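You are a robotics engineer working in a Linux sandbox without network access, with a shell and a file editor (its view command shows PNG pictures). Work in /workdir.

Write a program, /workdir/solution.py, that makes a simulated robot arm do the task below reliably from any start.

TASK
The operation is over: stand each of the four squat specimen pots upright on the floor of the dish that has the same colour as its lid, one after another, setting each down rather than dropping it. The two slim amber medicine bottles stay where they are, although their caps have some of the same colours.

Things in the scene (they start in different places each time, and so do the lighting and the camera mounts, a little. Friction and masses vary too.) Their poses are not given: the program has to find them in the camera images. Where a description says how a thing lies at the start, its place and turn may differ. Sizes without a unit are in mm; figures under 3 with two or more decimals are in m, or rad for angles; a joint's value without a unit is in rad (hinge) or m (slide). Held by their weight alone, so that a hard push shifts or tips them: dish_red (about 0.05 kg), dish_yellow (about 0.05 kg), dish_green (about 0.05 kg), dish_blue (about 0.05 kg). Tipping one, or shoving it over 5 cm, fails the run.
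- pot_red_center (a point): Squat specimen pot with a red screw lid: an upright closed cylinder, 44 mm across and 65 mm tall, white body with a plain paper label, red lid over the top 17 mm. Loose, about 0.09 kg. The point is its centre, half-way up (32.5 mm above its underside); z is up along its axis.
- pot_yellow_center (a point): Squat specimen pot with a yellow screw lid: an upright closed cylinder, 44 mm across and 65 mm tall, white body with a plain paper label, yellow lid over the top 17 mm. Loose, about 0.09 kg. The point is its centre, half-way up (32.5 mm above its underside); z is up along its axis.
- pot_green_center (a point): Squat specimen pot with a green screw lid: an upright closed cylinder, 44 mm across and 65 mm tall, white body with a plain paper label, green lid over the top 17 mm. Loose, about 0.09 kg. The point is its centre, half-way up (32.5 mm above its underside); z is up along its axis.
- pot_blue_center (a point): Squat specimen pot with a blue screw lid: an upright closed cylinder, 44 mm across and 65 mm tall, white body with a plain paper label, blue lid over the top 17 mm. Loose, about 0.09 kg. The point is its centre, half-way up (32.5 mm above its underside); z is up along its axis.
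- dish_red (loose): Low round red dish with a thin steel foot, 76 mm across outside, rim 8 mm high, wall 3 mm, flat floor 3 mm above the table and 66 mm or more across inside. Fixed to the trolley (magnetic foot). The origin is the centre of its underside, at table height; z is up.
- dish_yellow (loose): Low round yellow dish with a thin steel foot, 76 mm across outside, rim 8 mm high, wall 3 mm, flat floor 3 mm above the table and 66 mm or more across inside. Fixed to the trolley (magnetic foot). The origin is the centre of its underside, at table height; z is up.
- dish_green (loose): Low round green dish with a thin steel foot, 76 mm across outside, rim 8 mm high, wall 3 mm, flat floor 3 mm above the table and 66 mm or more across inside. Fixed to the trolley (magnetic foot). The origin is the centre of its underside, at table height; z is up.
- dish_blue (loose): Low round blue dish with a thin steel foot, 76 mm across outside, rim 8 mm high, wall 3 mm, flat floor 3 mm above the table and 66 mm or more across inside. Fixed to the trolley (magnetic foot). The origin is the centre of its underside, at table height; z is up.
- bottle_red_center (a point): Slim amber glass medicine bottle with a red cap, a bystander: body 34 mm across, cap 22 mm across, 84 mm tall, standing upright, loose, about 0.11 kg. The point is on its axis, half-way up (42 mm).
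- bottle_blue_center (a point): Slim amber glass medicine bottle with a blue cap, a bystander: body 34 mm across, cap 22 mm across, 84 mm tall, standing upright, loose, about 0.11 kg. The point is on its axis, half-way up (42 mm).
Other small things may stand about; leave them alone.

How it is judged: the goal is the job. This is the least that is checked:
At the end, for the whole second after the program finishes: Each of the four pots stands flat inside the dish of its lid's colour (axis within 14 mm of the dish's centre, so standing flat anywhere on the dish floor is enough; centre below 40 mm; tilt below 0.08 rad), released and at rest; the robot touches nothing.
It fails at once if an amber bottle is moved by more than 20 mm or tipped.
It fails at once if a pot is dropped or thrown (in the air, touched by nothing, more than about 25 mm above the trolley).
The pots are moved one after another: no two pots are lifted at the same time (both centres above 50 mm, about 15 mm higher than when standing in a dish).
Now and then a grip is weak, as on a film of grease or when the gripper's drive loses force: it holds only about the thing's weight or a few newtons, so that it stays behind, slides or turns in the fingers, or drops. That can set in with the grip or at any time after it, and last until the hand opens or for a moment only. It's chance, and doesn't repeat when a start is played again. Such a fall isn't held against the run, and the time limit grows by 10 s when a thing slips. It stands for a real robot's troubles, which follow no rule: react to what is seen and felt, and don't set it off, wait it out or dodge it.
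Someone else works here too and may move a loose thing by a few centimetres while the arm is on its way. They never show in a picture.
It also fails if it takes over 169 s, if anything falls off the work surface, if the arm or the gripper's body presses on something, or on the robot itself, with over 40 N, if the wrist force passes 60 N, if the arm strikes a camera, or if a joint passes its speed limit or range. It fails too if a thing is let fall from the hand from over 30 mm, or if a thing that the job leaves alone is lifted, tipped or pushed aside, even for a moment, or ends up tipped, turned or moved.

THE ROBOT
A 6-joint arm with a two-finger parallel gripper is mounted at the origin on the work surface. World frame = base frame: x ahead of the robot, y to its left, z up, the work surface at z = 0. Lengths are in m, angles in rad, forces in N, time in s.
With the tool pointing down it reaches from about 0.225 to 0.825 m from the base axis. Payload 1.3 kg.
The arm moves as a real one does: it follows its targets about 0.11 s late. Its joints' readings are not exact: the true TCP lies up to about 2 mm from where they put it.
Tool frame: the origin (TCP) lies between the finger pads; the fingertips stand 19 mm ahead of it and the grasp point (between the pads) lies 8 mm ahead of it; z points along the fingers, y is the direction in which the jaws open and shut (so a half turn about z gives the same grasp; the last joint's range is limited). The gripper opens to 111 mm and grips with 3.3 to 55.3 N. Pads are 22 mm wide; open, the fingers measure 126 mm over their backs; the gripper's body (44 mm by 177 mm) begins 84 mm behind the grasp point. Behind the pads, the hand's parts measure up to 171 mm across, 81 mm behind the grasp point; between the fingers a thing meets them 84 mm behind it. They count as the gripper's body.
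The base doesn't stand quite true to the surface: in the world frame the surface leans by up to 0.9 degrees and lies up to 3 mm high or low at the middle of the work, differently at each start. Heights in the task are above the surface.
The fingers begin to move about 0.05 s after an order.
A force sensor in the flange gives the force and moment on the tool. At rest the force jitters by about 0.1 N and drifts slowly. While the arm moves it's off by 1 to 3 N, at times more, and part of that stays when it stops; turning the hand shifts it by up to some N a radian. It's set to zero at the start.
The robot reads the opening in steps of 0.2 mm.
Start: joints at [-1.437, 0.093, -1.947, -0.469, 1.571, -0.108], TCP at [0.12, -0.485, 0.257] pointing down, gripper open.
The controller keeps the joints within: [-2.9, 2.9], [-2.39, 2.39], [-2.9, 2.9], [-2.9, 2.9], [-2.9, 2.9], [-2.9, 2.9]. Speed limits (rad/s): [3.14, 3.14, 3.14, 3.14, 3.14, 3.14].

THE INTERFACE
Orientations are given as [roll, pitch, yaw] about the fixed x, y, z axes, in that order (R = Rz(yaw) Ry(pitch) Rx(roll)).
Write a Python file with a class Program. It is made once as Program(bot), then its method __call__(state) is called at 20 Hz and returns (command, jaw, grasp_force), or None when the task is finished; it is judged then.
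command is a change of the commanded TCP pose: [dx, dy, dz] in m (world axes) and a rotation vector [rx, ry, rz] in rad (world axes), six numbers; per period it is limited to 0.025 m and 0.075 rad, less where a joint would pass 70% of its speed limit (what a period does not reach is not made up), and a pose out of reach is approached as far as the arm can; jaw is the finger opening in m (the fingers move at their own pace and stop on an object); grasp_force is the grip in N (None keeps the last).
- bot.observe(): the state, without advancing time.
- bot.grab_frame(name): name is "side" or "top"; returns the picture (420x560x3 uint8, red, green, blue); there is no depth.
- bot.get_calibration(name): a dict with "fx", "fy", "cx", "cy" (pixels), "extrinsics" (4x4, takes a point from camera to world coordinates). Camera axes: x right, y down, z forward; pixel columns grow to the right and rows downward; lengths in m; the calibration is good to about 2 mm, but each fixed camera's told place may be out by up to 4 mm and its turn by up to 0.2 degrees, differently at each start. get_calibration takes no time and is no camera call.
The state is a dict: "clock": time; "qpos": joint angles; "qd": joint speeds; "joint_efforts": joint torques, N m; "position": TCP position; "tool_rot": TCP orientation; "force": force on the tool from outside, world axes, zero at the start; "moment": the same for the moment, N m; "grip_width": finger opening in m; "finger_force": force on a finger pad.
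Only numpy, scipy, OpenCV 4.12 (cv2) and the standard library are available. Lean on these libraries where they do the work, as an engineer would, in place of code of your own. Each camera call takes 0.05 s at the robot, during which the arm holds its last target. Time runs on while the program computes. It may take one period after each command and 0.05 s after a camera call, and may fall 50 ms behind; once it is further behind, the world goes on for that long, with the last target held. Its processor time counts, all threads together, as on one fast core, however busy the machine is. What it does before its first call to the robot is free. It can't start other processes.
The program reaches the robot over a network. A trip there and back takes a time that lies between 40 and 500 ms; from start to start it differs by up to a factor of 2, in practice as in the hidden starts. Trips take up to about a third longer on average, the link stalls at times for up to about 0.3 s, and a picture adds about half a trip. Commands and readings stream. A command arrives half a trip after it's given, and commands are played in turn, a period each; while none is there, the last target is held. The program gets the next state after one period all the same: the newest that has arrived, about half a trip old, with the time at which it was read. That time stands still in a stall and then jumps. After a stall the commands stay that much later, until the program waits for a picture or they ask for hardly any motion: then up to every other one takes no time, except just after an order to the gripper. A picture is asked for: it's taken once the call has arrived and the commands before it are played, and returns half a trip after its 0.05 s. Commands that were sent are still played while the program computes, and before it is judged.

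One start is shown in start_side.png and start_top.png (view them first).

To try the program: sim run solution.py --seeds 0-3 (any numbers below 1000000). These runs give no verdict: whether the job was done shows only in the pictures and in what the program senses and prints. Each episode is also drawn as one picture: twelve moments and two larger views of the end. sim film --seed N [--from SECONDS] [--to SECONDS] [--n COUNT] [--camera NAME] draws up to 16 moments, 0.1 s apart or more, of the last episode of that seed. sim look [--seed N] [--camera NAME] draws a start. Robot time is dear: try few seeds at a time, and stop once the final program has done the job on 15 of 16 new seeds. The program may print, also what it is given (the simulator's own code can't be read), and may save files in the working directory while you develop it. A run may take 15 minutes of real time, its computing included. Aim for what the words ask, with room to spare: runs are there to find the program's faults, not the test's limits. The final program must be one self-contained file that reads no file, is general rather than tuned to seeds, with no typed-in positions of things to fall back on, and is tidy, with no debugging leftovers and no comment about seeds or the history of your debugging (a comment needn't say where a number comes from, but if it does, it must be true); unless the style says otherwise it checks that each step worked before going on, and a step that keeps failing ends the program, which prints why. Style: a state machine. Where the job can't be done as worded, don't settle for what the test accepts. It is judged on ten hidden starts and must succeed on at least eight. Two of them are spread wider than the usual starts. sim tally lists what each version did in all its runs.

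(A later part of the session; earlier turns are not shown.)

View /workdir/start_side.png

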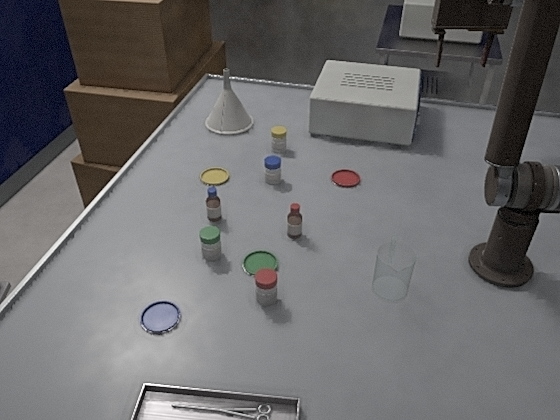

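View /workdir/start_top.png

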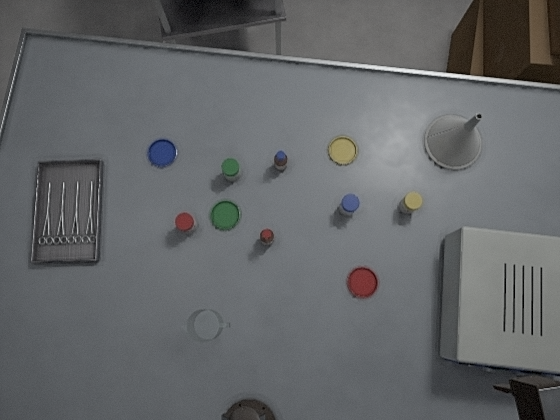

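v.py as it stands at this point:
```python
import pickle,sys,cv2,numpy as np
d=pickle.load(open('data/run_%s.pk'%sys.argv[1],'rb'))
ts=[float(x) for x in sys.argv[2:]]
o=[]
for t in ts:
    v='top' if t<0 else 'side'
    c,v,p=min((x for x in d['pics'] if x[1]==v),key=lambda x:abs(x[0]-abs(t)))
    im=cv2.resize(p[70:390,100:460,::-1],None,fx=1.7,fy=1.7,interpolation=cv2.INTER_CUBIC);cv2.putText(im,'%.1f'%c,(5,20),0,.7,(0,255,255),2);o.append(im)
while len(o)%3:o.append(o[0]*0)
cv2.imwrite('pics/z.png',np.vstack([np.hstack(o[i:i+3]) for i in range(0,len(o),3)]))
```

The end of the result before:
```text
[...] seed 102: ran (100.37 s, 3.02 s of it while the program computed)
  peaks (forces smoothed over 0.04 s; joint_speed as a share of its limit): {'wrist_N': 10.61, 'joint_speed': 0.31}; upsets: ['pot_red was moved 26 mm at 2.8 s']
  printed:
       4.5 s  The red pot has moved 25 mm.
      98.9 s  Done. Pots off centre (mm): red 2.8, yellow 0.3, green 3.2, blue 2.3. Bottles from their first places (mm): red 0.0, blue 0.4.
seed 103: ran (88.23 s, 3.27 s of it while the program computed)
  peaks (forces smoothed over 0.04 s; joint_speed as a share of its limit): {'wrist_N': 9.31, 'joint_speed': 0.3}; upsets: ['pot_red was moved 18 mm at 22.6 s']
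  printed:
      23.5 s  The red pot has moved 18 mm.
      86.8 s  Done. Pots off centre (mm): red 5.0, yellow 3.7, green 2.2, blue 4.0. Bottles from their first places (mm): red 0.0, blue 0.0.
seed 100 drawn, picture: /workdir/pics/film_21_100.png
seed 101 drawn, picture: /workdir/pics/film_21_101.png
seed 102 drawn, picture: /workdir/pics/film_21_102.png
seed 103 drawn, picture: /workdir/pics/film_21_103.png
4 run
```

```bash
cd /workdir; sim run solution.py --seeds 104-107 | grep -v "Fetching\|drawn"; cat > ends.py <<'E'
import sys,glob,cv2,numpy as np
o=[]
for s in sys.argv[1:]:
    im=cv2.imread(sorted(glob.glob('pics/film_*_%s.png'%s))[-1])
    first=cv2.resize(im[:225,:300],(600,450),interpolation=cv2.INTER_CUBIC)
    r=np.hstack([first[100:440,110:470],im[675:,600:][100:440,110:470],im[675:,:600][70:410,80:500]]);cv2.putText(r,s,(5,25),0,.8,(0,255,255),2);o.append(r)
cv2.imwrite('pics/z.png',np.vstack([np.hstack(o[i:i+2]) for i in range(0,len(o),2)]))
E
python3 ends.py 100 101 102 103 104 105 106 107
```

View /workdir/pics/z.png

```text
seed 104: ran (81.11 s, 2.43 s of it while the program computed)
  peaks (forces smoothed over 0.04 s; joint_speed as a share of its limit): {'wrist_N': 9.75, 'joint_speed': 0.26}
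  printed:
      79.7 s  Done. Pots off centre (mm): red 2.3, yellow 2.2, green 2.9, blue 2.3. Bottles from their first places (mm): red 0.6, blue 0.8.
seed 105: ran (103.15 s, 2.44 s of it while the program computed)
  peaks (forces smoothed over 0.04 s; joint_speed as a share of its limit): {'wrist_N': 11.37, 'joint_speed': 0.27}; upsets: ['pot_red was moved 29 mm at 2.9 s']
  printed:
       4.5 s  The red pot has moved 29 mm.
     101.7 s  Done. Pots off centre (mm): red 1.9, yellow 3.0, green 3.5, blue 5.1. Bottles from their first places (mm): red 0.0, blue 0.0.
seed 106: ran (86.02 s, 2.73 s of it while the program computed)
  peaks (forces smoothed over 0.04 s; joint_speed as a share of its limit): {'wrist_N': 9.8, 'joint_speed': 0.26}
  printed:
      84.6 s  Done. Pots off centre (mm): red 1.8, yellow 3.3, green 3.7, blue 2.9. Bottles from their first places (mm): red 0.0, blue 0.0.
seed 107: ran (89.03 s, 2.57 s of it while the program computed)
  peaks (forces smoothed over 0.04 s; joint_speed as a share of its limit): {'wrist_N': 12.26, 'joint_speed': 0.29}
  printed:
      49.7 s  The grip on the yellow pot is weak.
      87.5 s  Done. Pots off centre (mm): red 2.8, yellow 3.1, green 4.4, blue 0.2. Bottles from their first places (mm): red 0.0, blue 0.4.
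4 run
```

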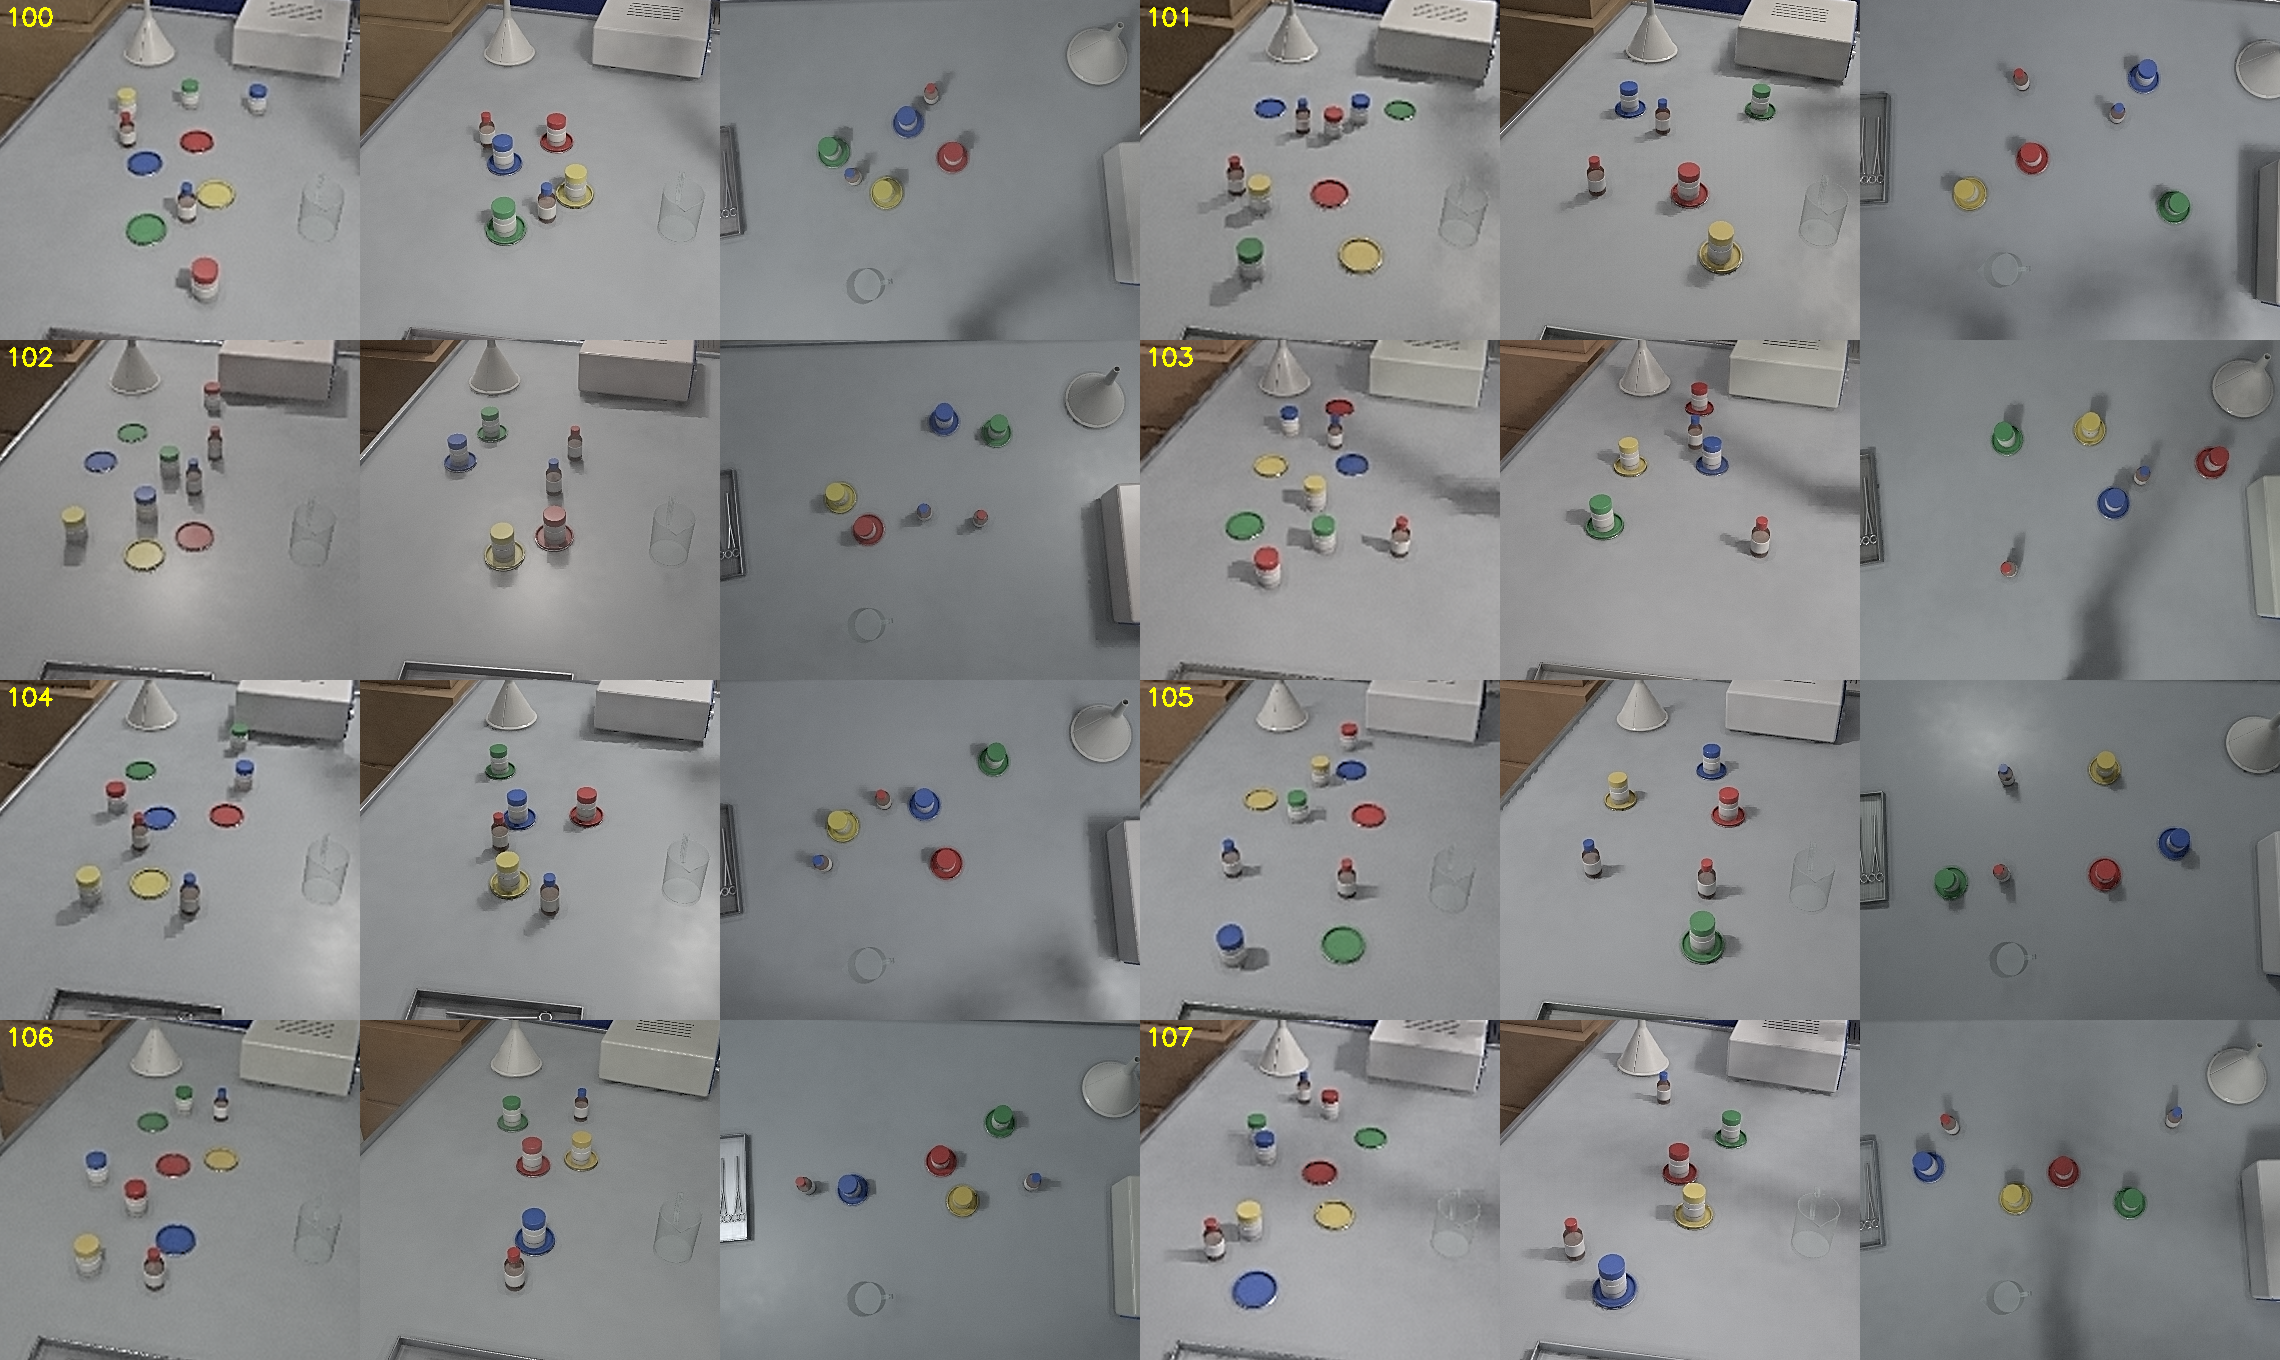

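```bash
cd /workdir; sim run solution.py --seeds 108-111 | grep -v "Fetching\|drawn"; sim run solution.py --seeds 112-115 | grep -v "Fetching\|drawn"; python3 ends.py 108 109 110 111 112 113 114 115; sim tally
```

View /workdir/pics/z.png

```text
seed 108: ran (79.37 s, 2.33 s of it while the program computed)
  peaks (forces smoothed over 0.04 s; joint_speed as a share of its limit): {'wrist_N': 12.25, 'joint_speed': 0.26}; upsets: ['pot_red was moved 27 mm at 27.5 s']
  printed:
      29.0 s  The red pot has moved 27 mm.
      78.0 s  Done. Pots off centre (mm): red 0.9, yellow 7.8, green 1.7, blue 3.4. Bottles from their first places (mm): red 0.0, blue 0.0.
seed 109: ran (102.66 s, 2.58 s of it while the program computed)
  peaks (forces smoothed over 0.04 s; joint_speed as a share of its limit): {'wrist_N': 7.55, 'joint_speed': 0.32}
  printed:
     101.2 s  Done. Pots off centre (mm): red 2.7, yellow 6.1, green 4.2, blue 3.4. Bottles from their first places (mm): red 0.0, blue 0.6.
seed 110: ran (88.42 s, 2.53 s of it while the program computed)
  peaks (forces smoothed over 0.04 s; joint_speed as a share of its limit): {'wrist_N': 11.68, 'joint_speed': 0.29}
  printed:
      87.0 s  Done. Pots off centre (mm): red 1.1, yellow 3.4, green 3.6, blue 1.7. Bottles from their first places (mm): red 0.6, blue 0.0.
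seed 111: ran (98.58 s, 3.14 s of it while the program computed)
  peaks (forces smoothed over 0.04 s; joint_speed as a share of its limit): {'wrist_N': 10.54, 'joint_speed': 0.27}
  printed:
      97.1 s  Done. Pots off centre (mm): red 2.9, yellow 3.6, green 1.7, blue 4.0. Bottles from their first places (mm): red 0.6, blue 0.9.
4 run
seed 112: ran (100.65 s, 3.57 s of it while the program computed)
  peaks (forces smoothed over 0.04 s; joint_speed as a share of its limit): {'wrist_N': 11.19, 'joint_speed': 0.4}
  printed:
      99.2 s  Done. Pots off centre (mm): red 4.0, yellow 7.8, green 7.0, blue 2.6. Bottles from their first places (mm): red 0.4, blue 0.4.
seed 113: ran (87.96 s, 2.77 s of it while the program computed)
  peaks (forces smoothed over 0.04 s; joint_speed as a share of its limit): {'wrist_N': 8.4, 'joint_speed': 0.29}
  printed:
      86.6 s  Done. Pots off centre (mm): red 2.1, yellow 2.9, green 5.8, blue 1.4. Bottles from their first places (mm): red 0.0, blue 0.0.
seed 114: ran (94.89 s, 2.89 s of it while the program computed)
  peaks (forces smoothed over 0.04 s; joint_speed as a share of its limit): {'wrist_N': 11.39, 'joint_speed': 0.29}
  printed:
      32.7 s  The grip on the green pot is weak.
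      93.5 s  Done. Pots off centre (mm): red 2.9, yellow 5.3, green 5.0, blue 2.4. Bottles from their first places (mm): red 0.4, blue 0.0.
seed 115: ran (85.94 s, 2.32 s of it while the program computed)
  peaks (forces smoothed over 0.04 s; joint_speed as a share of its limit): {'wrist_N': 10.43, 'joint_speed': 0.26}
  printed:
      15.1 s  The yellow pot is off centre.
      84.6 s  Done. Pots off centre (mm): red 3.0, yellow 6.3, green 3.0, blue 2.5. Bottles from their first places (mm): red 0.0, blue 0.0.
4 run
version 1, probe.py: 2 runs, on seeds 0-1; peak wrist force 2 N, highest fall 0 mm, largest shift of a thing to be left alone 0 mm
version 2, dev.py: 1 runs, on seeds 0; peak wrist force 13 N, highest fall 0 mm, largest shift of a thing to be left alone 0 mm
version 3, dev.py: 12 runs, on seeds 0-8; peak wrist force 13 N, highest fall 6 mm, largest shift of a thing to be left alone 0 mm
version 4, dev2.py: 2 runs, on seeds 9-10; peak wrist force 9 N, highest fall 18 mm, largest shift of a thing to be left alone 0 mm
version 5, solution.py as it stands: 16 runs, on seeds 100-115; peak wrist force 12 N, highest fall 0 mm, largest shift of a thing to be left alone 0 mm
```

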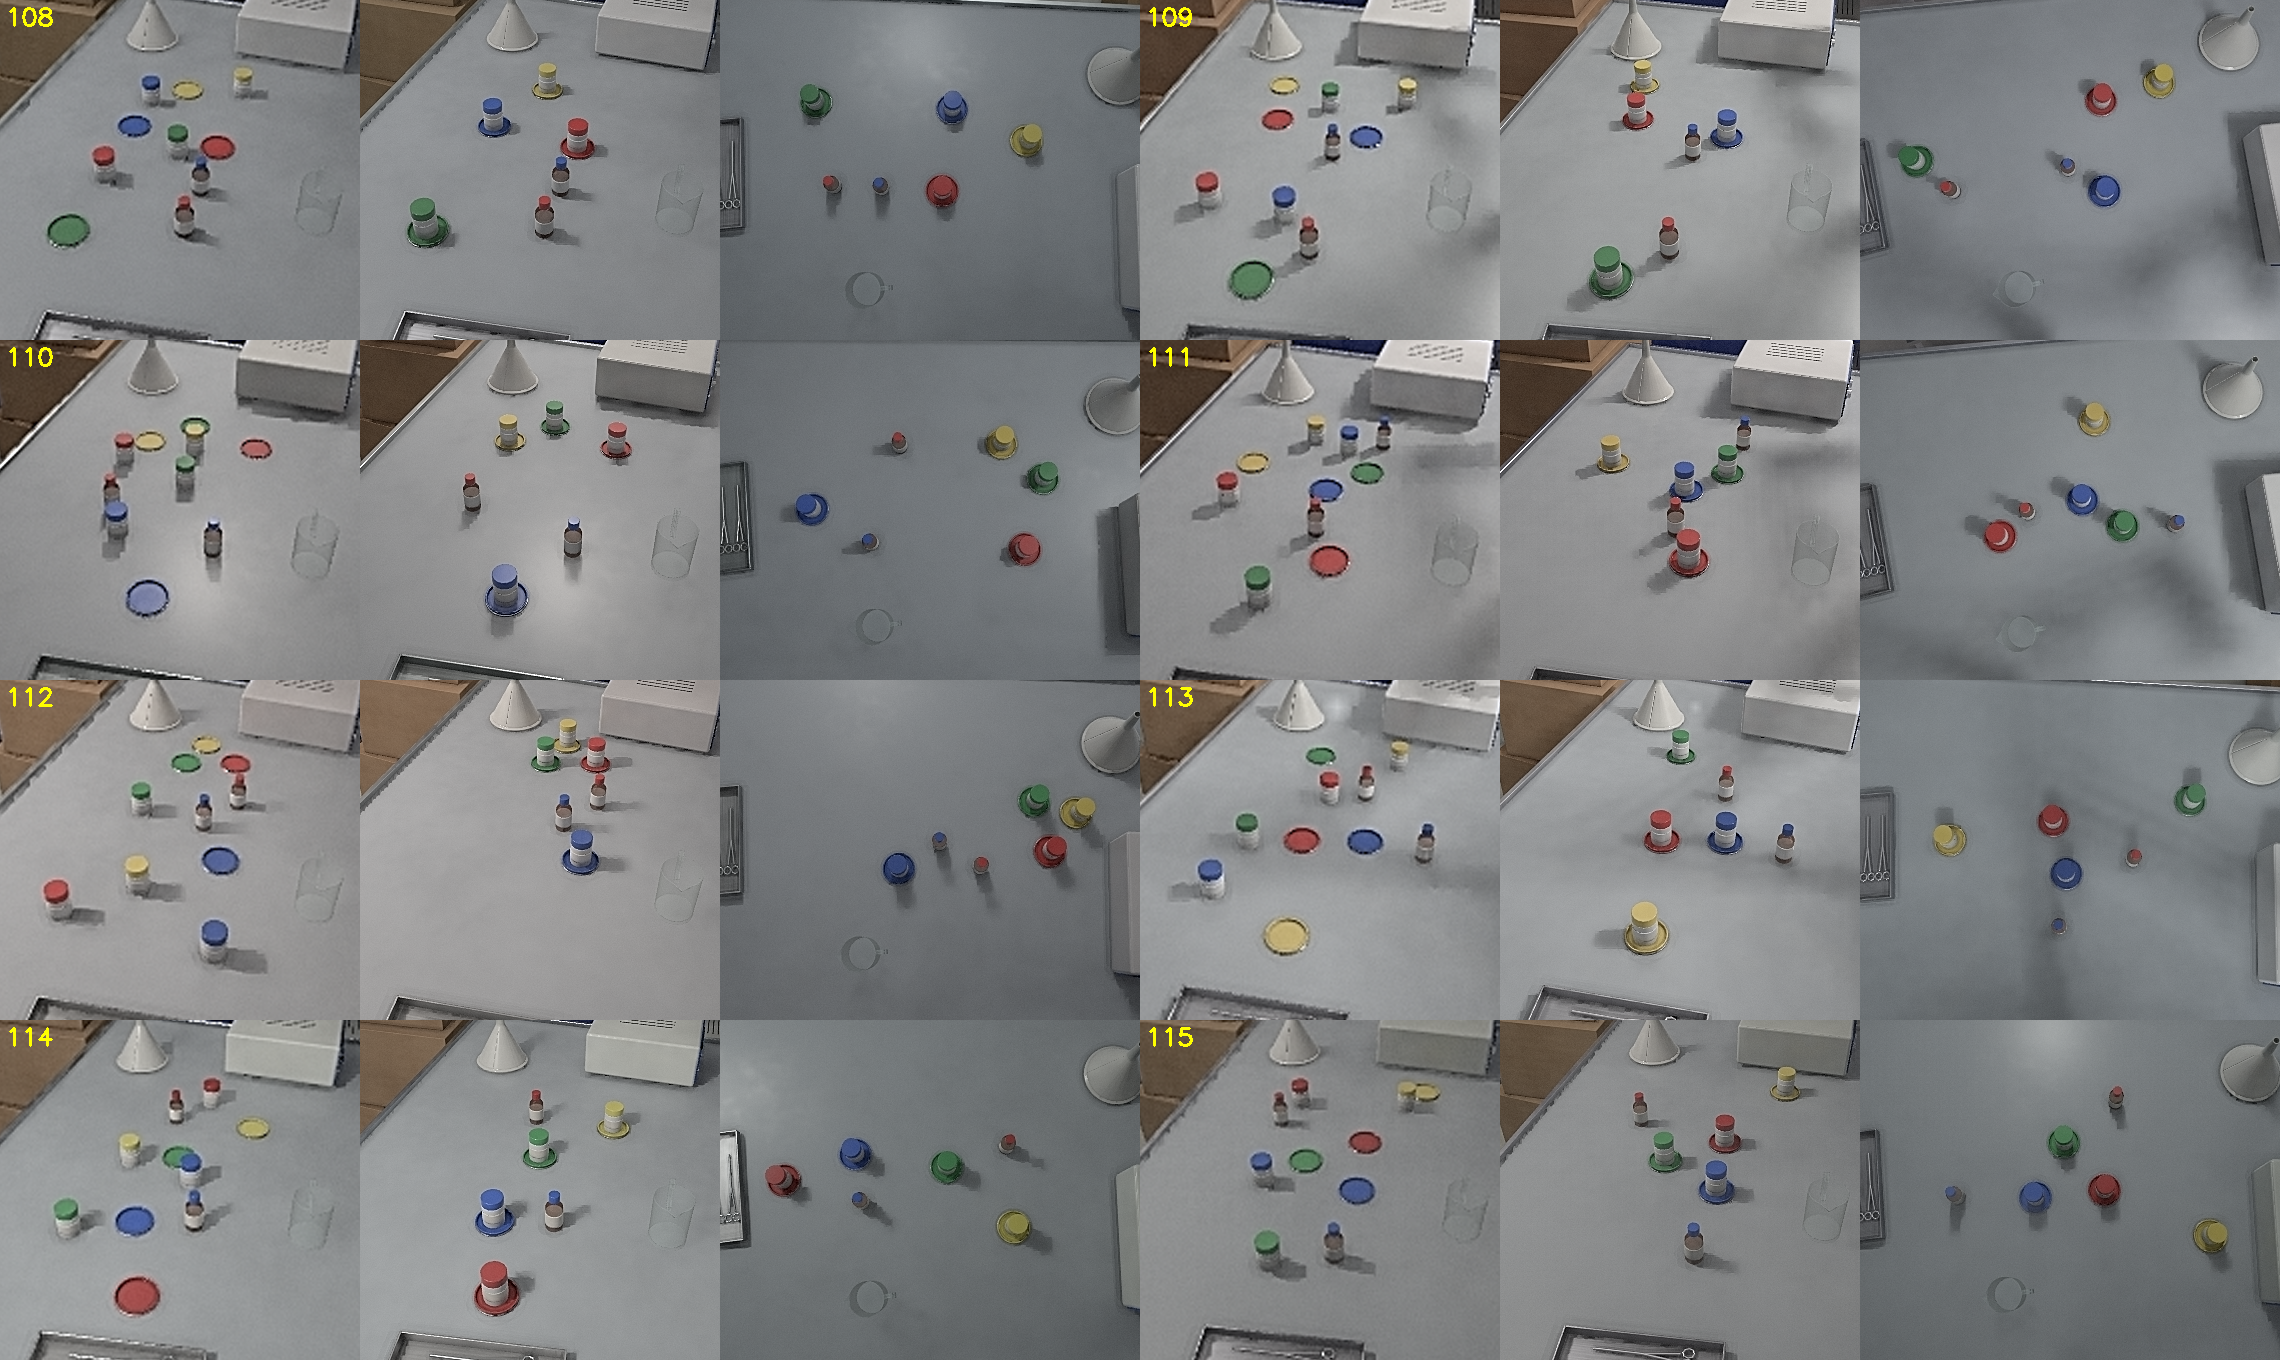

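```bash
cd /workdir; python3 - <<'E'
import cv2,glob,numpy as np
o=[]
for s,(sx,sy),(tx,ty) in [(108,(187,82),(306,140)),(109,(143,78),(300,80)),(112,(200,66),(345,128)),(115,(286,64),(350,215))]:
    im=cv2.imread(sorted(glob.glob('pics/film_*_%s.png'%s))[-1])
    f=lambda x,y:cv2.resize(im[y-38:y+38,x-38:x+38],None,fx=6,fy=6,interpolation=cv2.INTER_CUBIC)
    o.append(np.vstack([f(600+110+sx,675+100+sy),f(80+tx,675+70+ty)]))
cv2.imwrite('pics/z.png',np.hstack(o))
E
mkdir -p dev; mv probe.py dev.py dev2.py t?.py v.py ends.py data dev/; rm -rf __pycache__; grep -n "seed\|open(\|debug" solution.py; wc -l solution.py; ls
```

View /workdir/pics/z.png

```text
914 solution.py
dev
pics
solution.py
start_side.png
start_top.png
```

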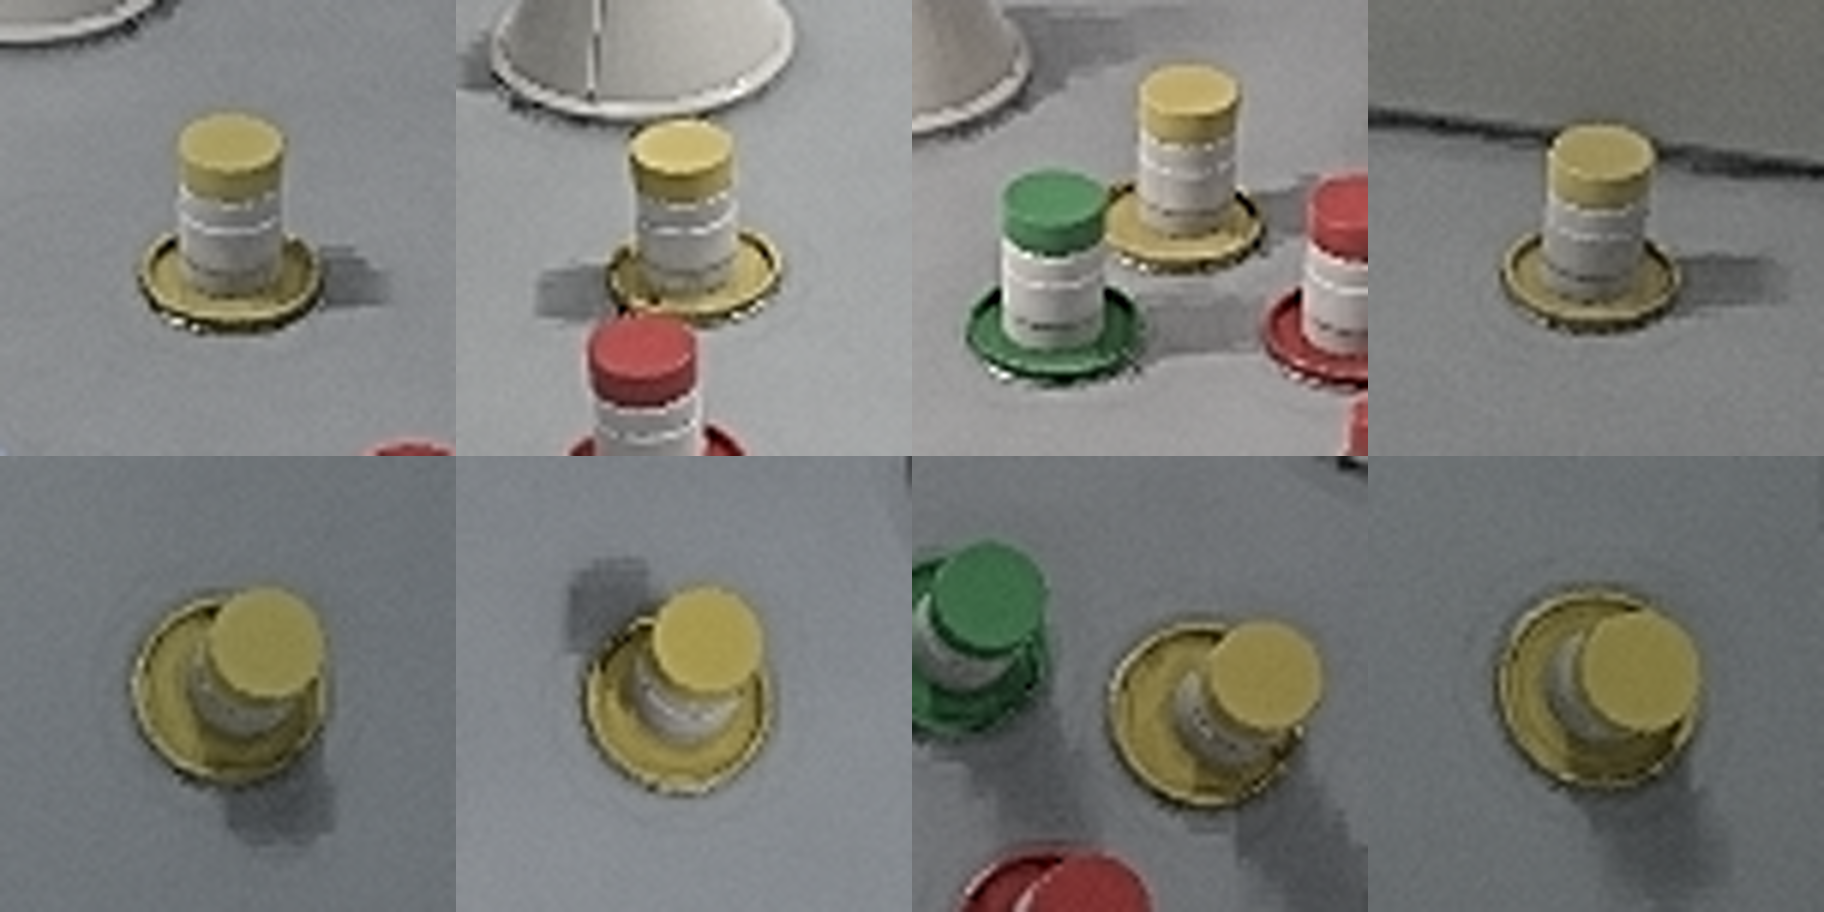

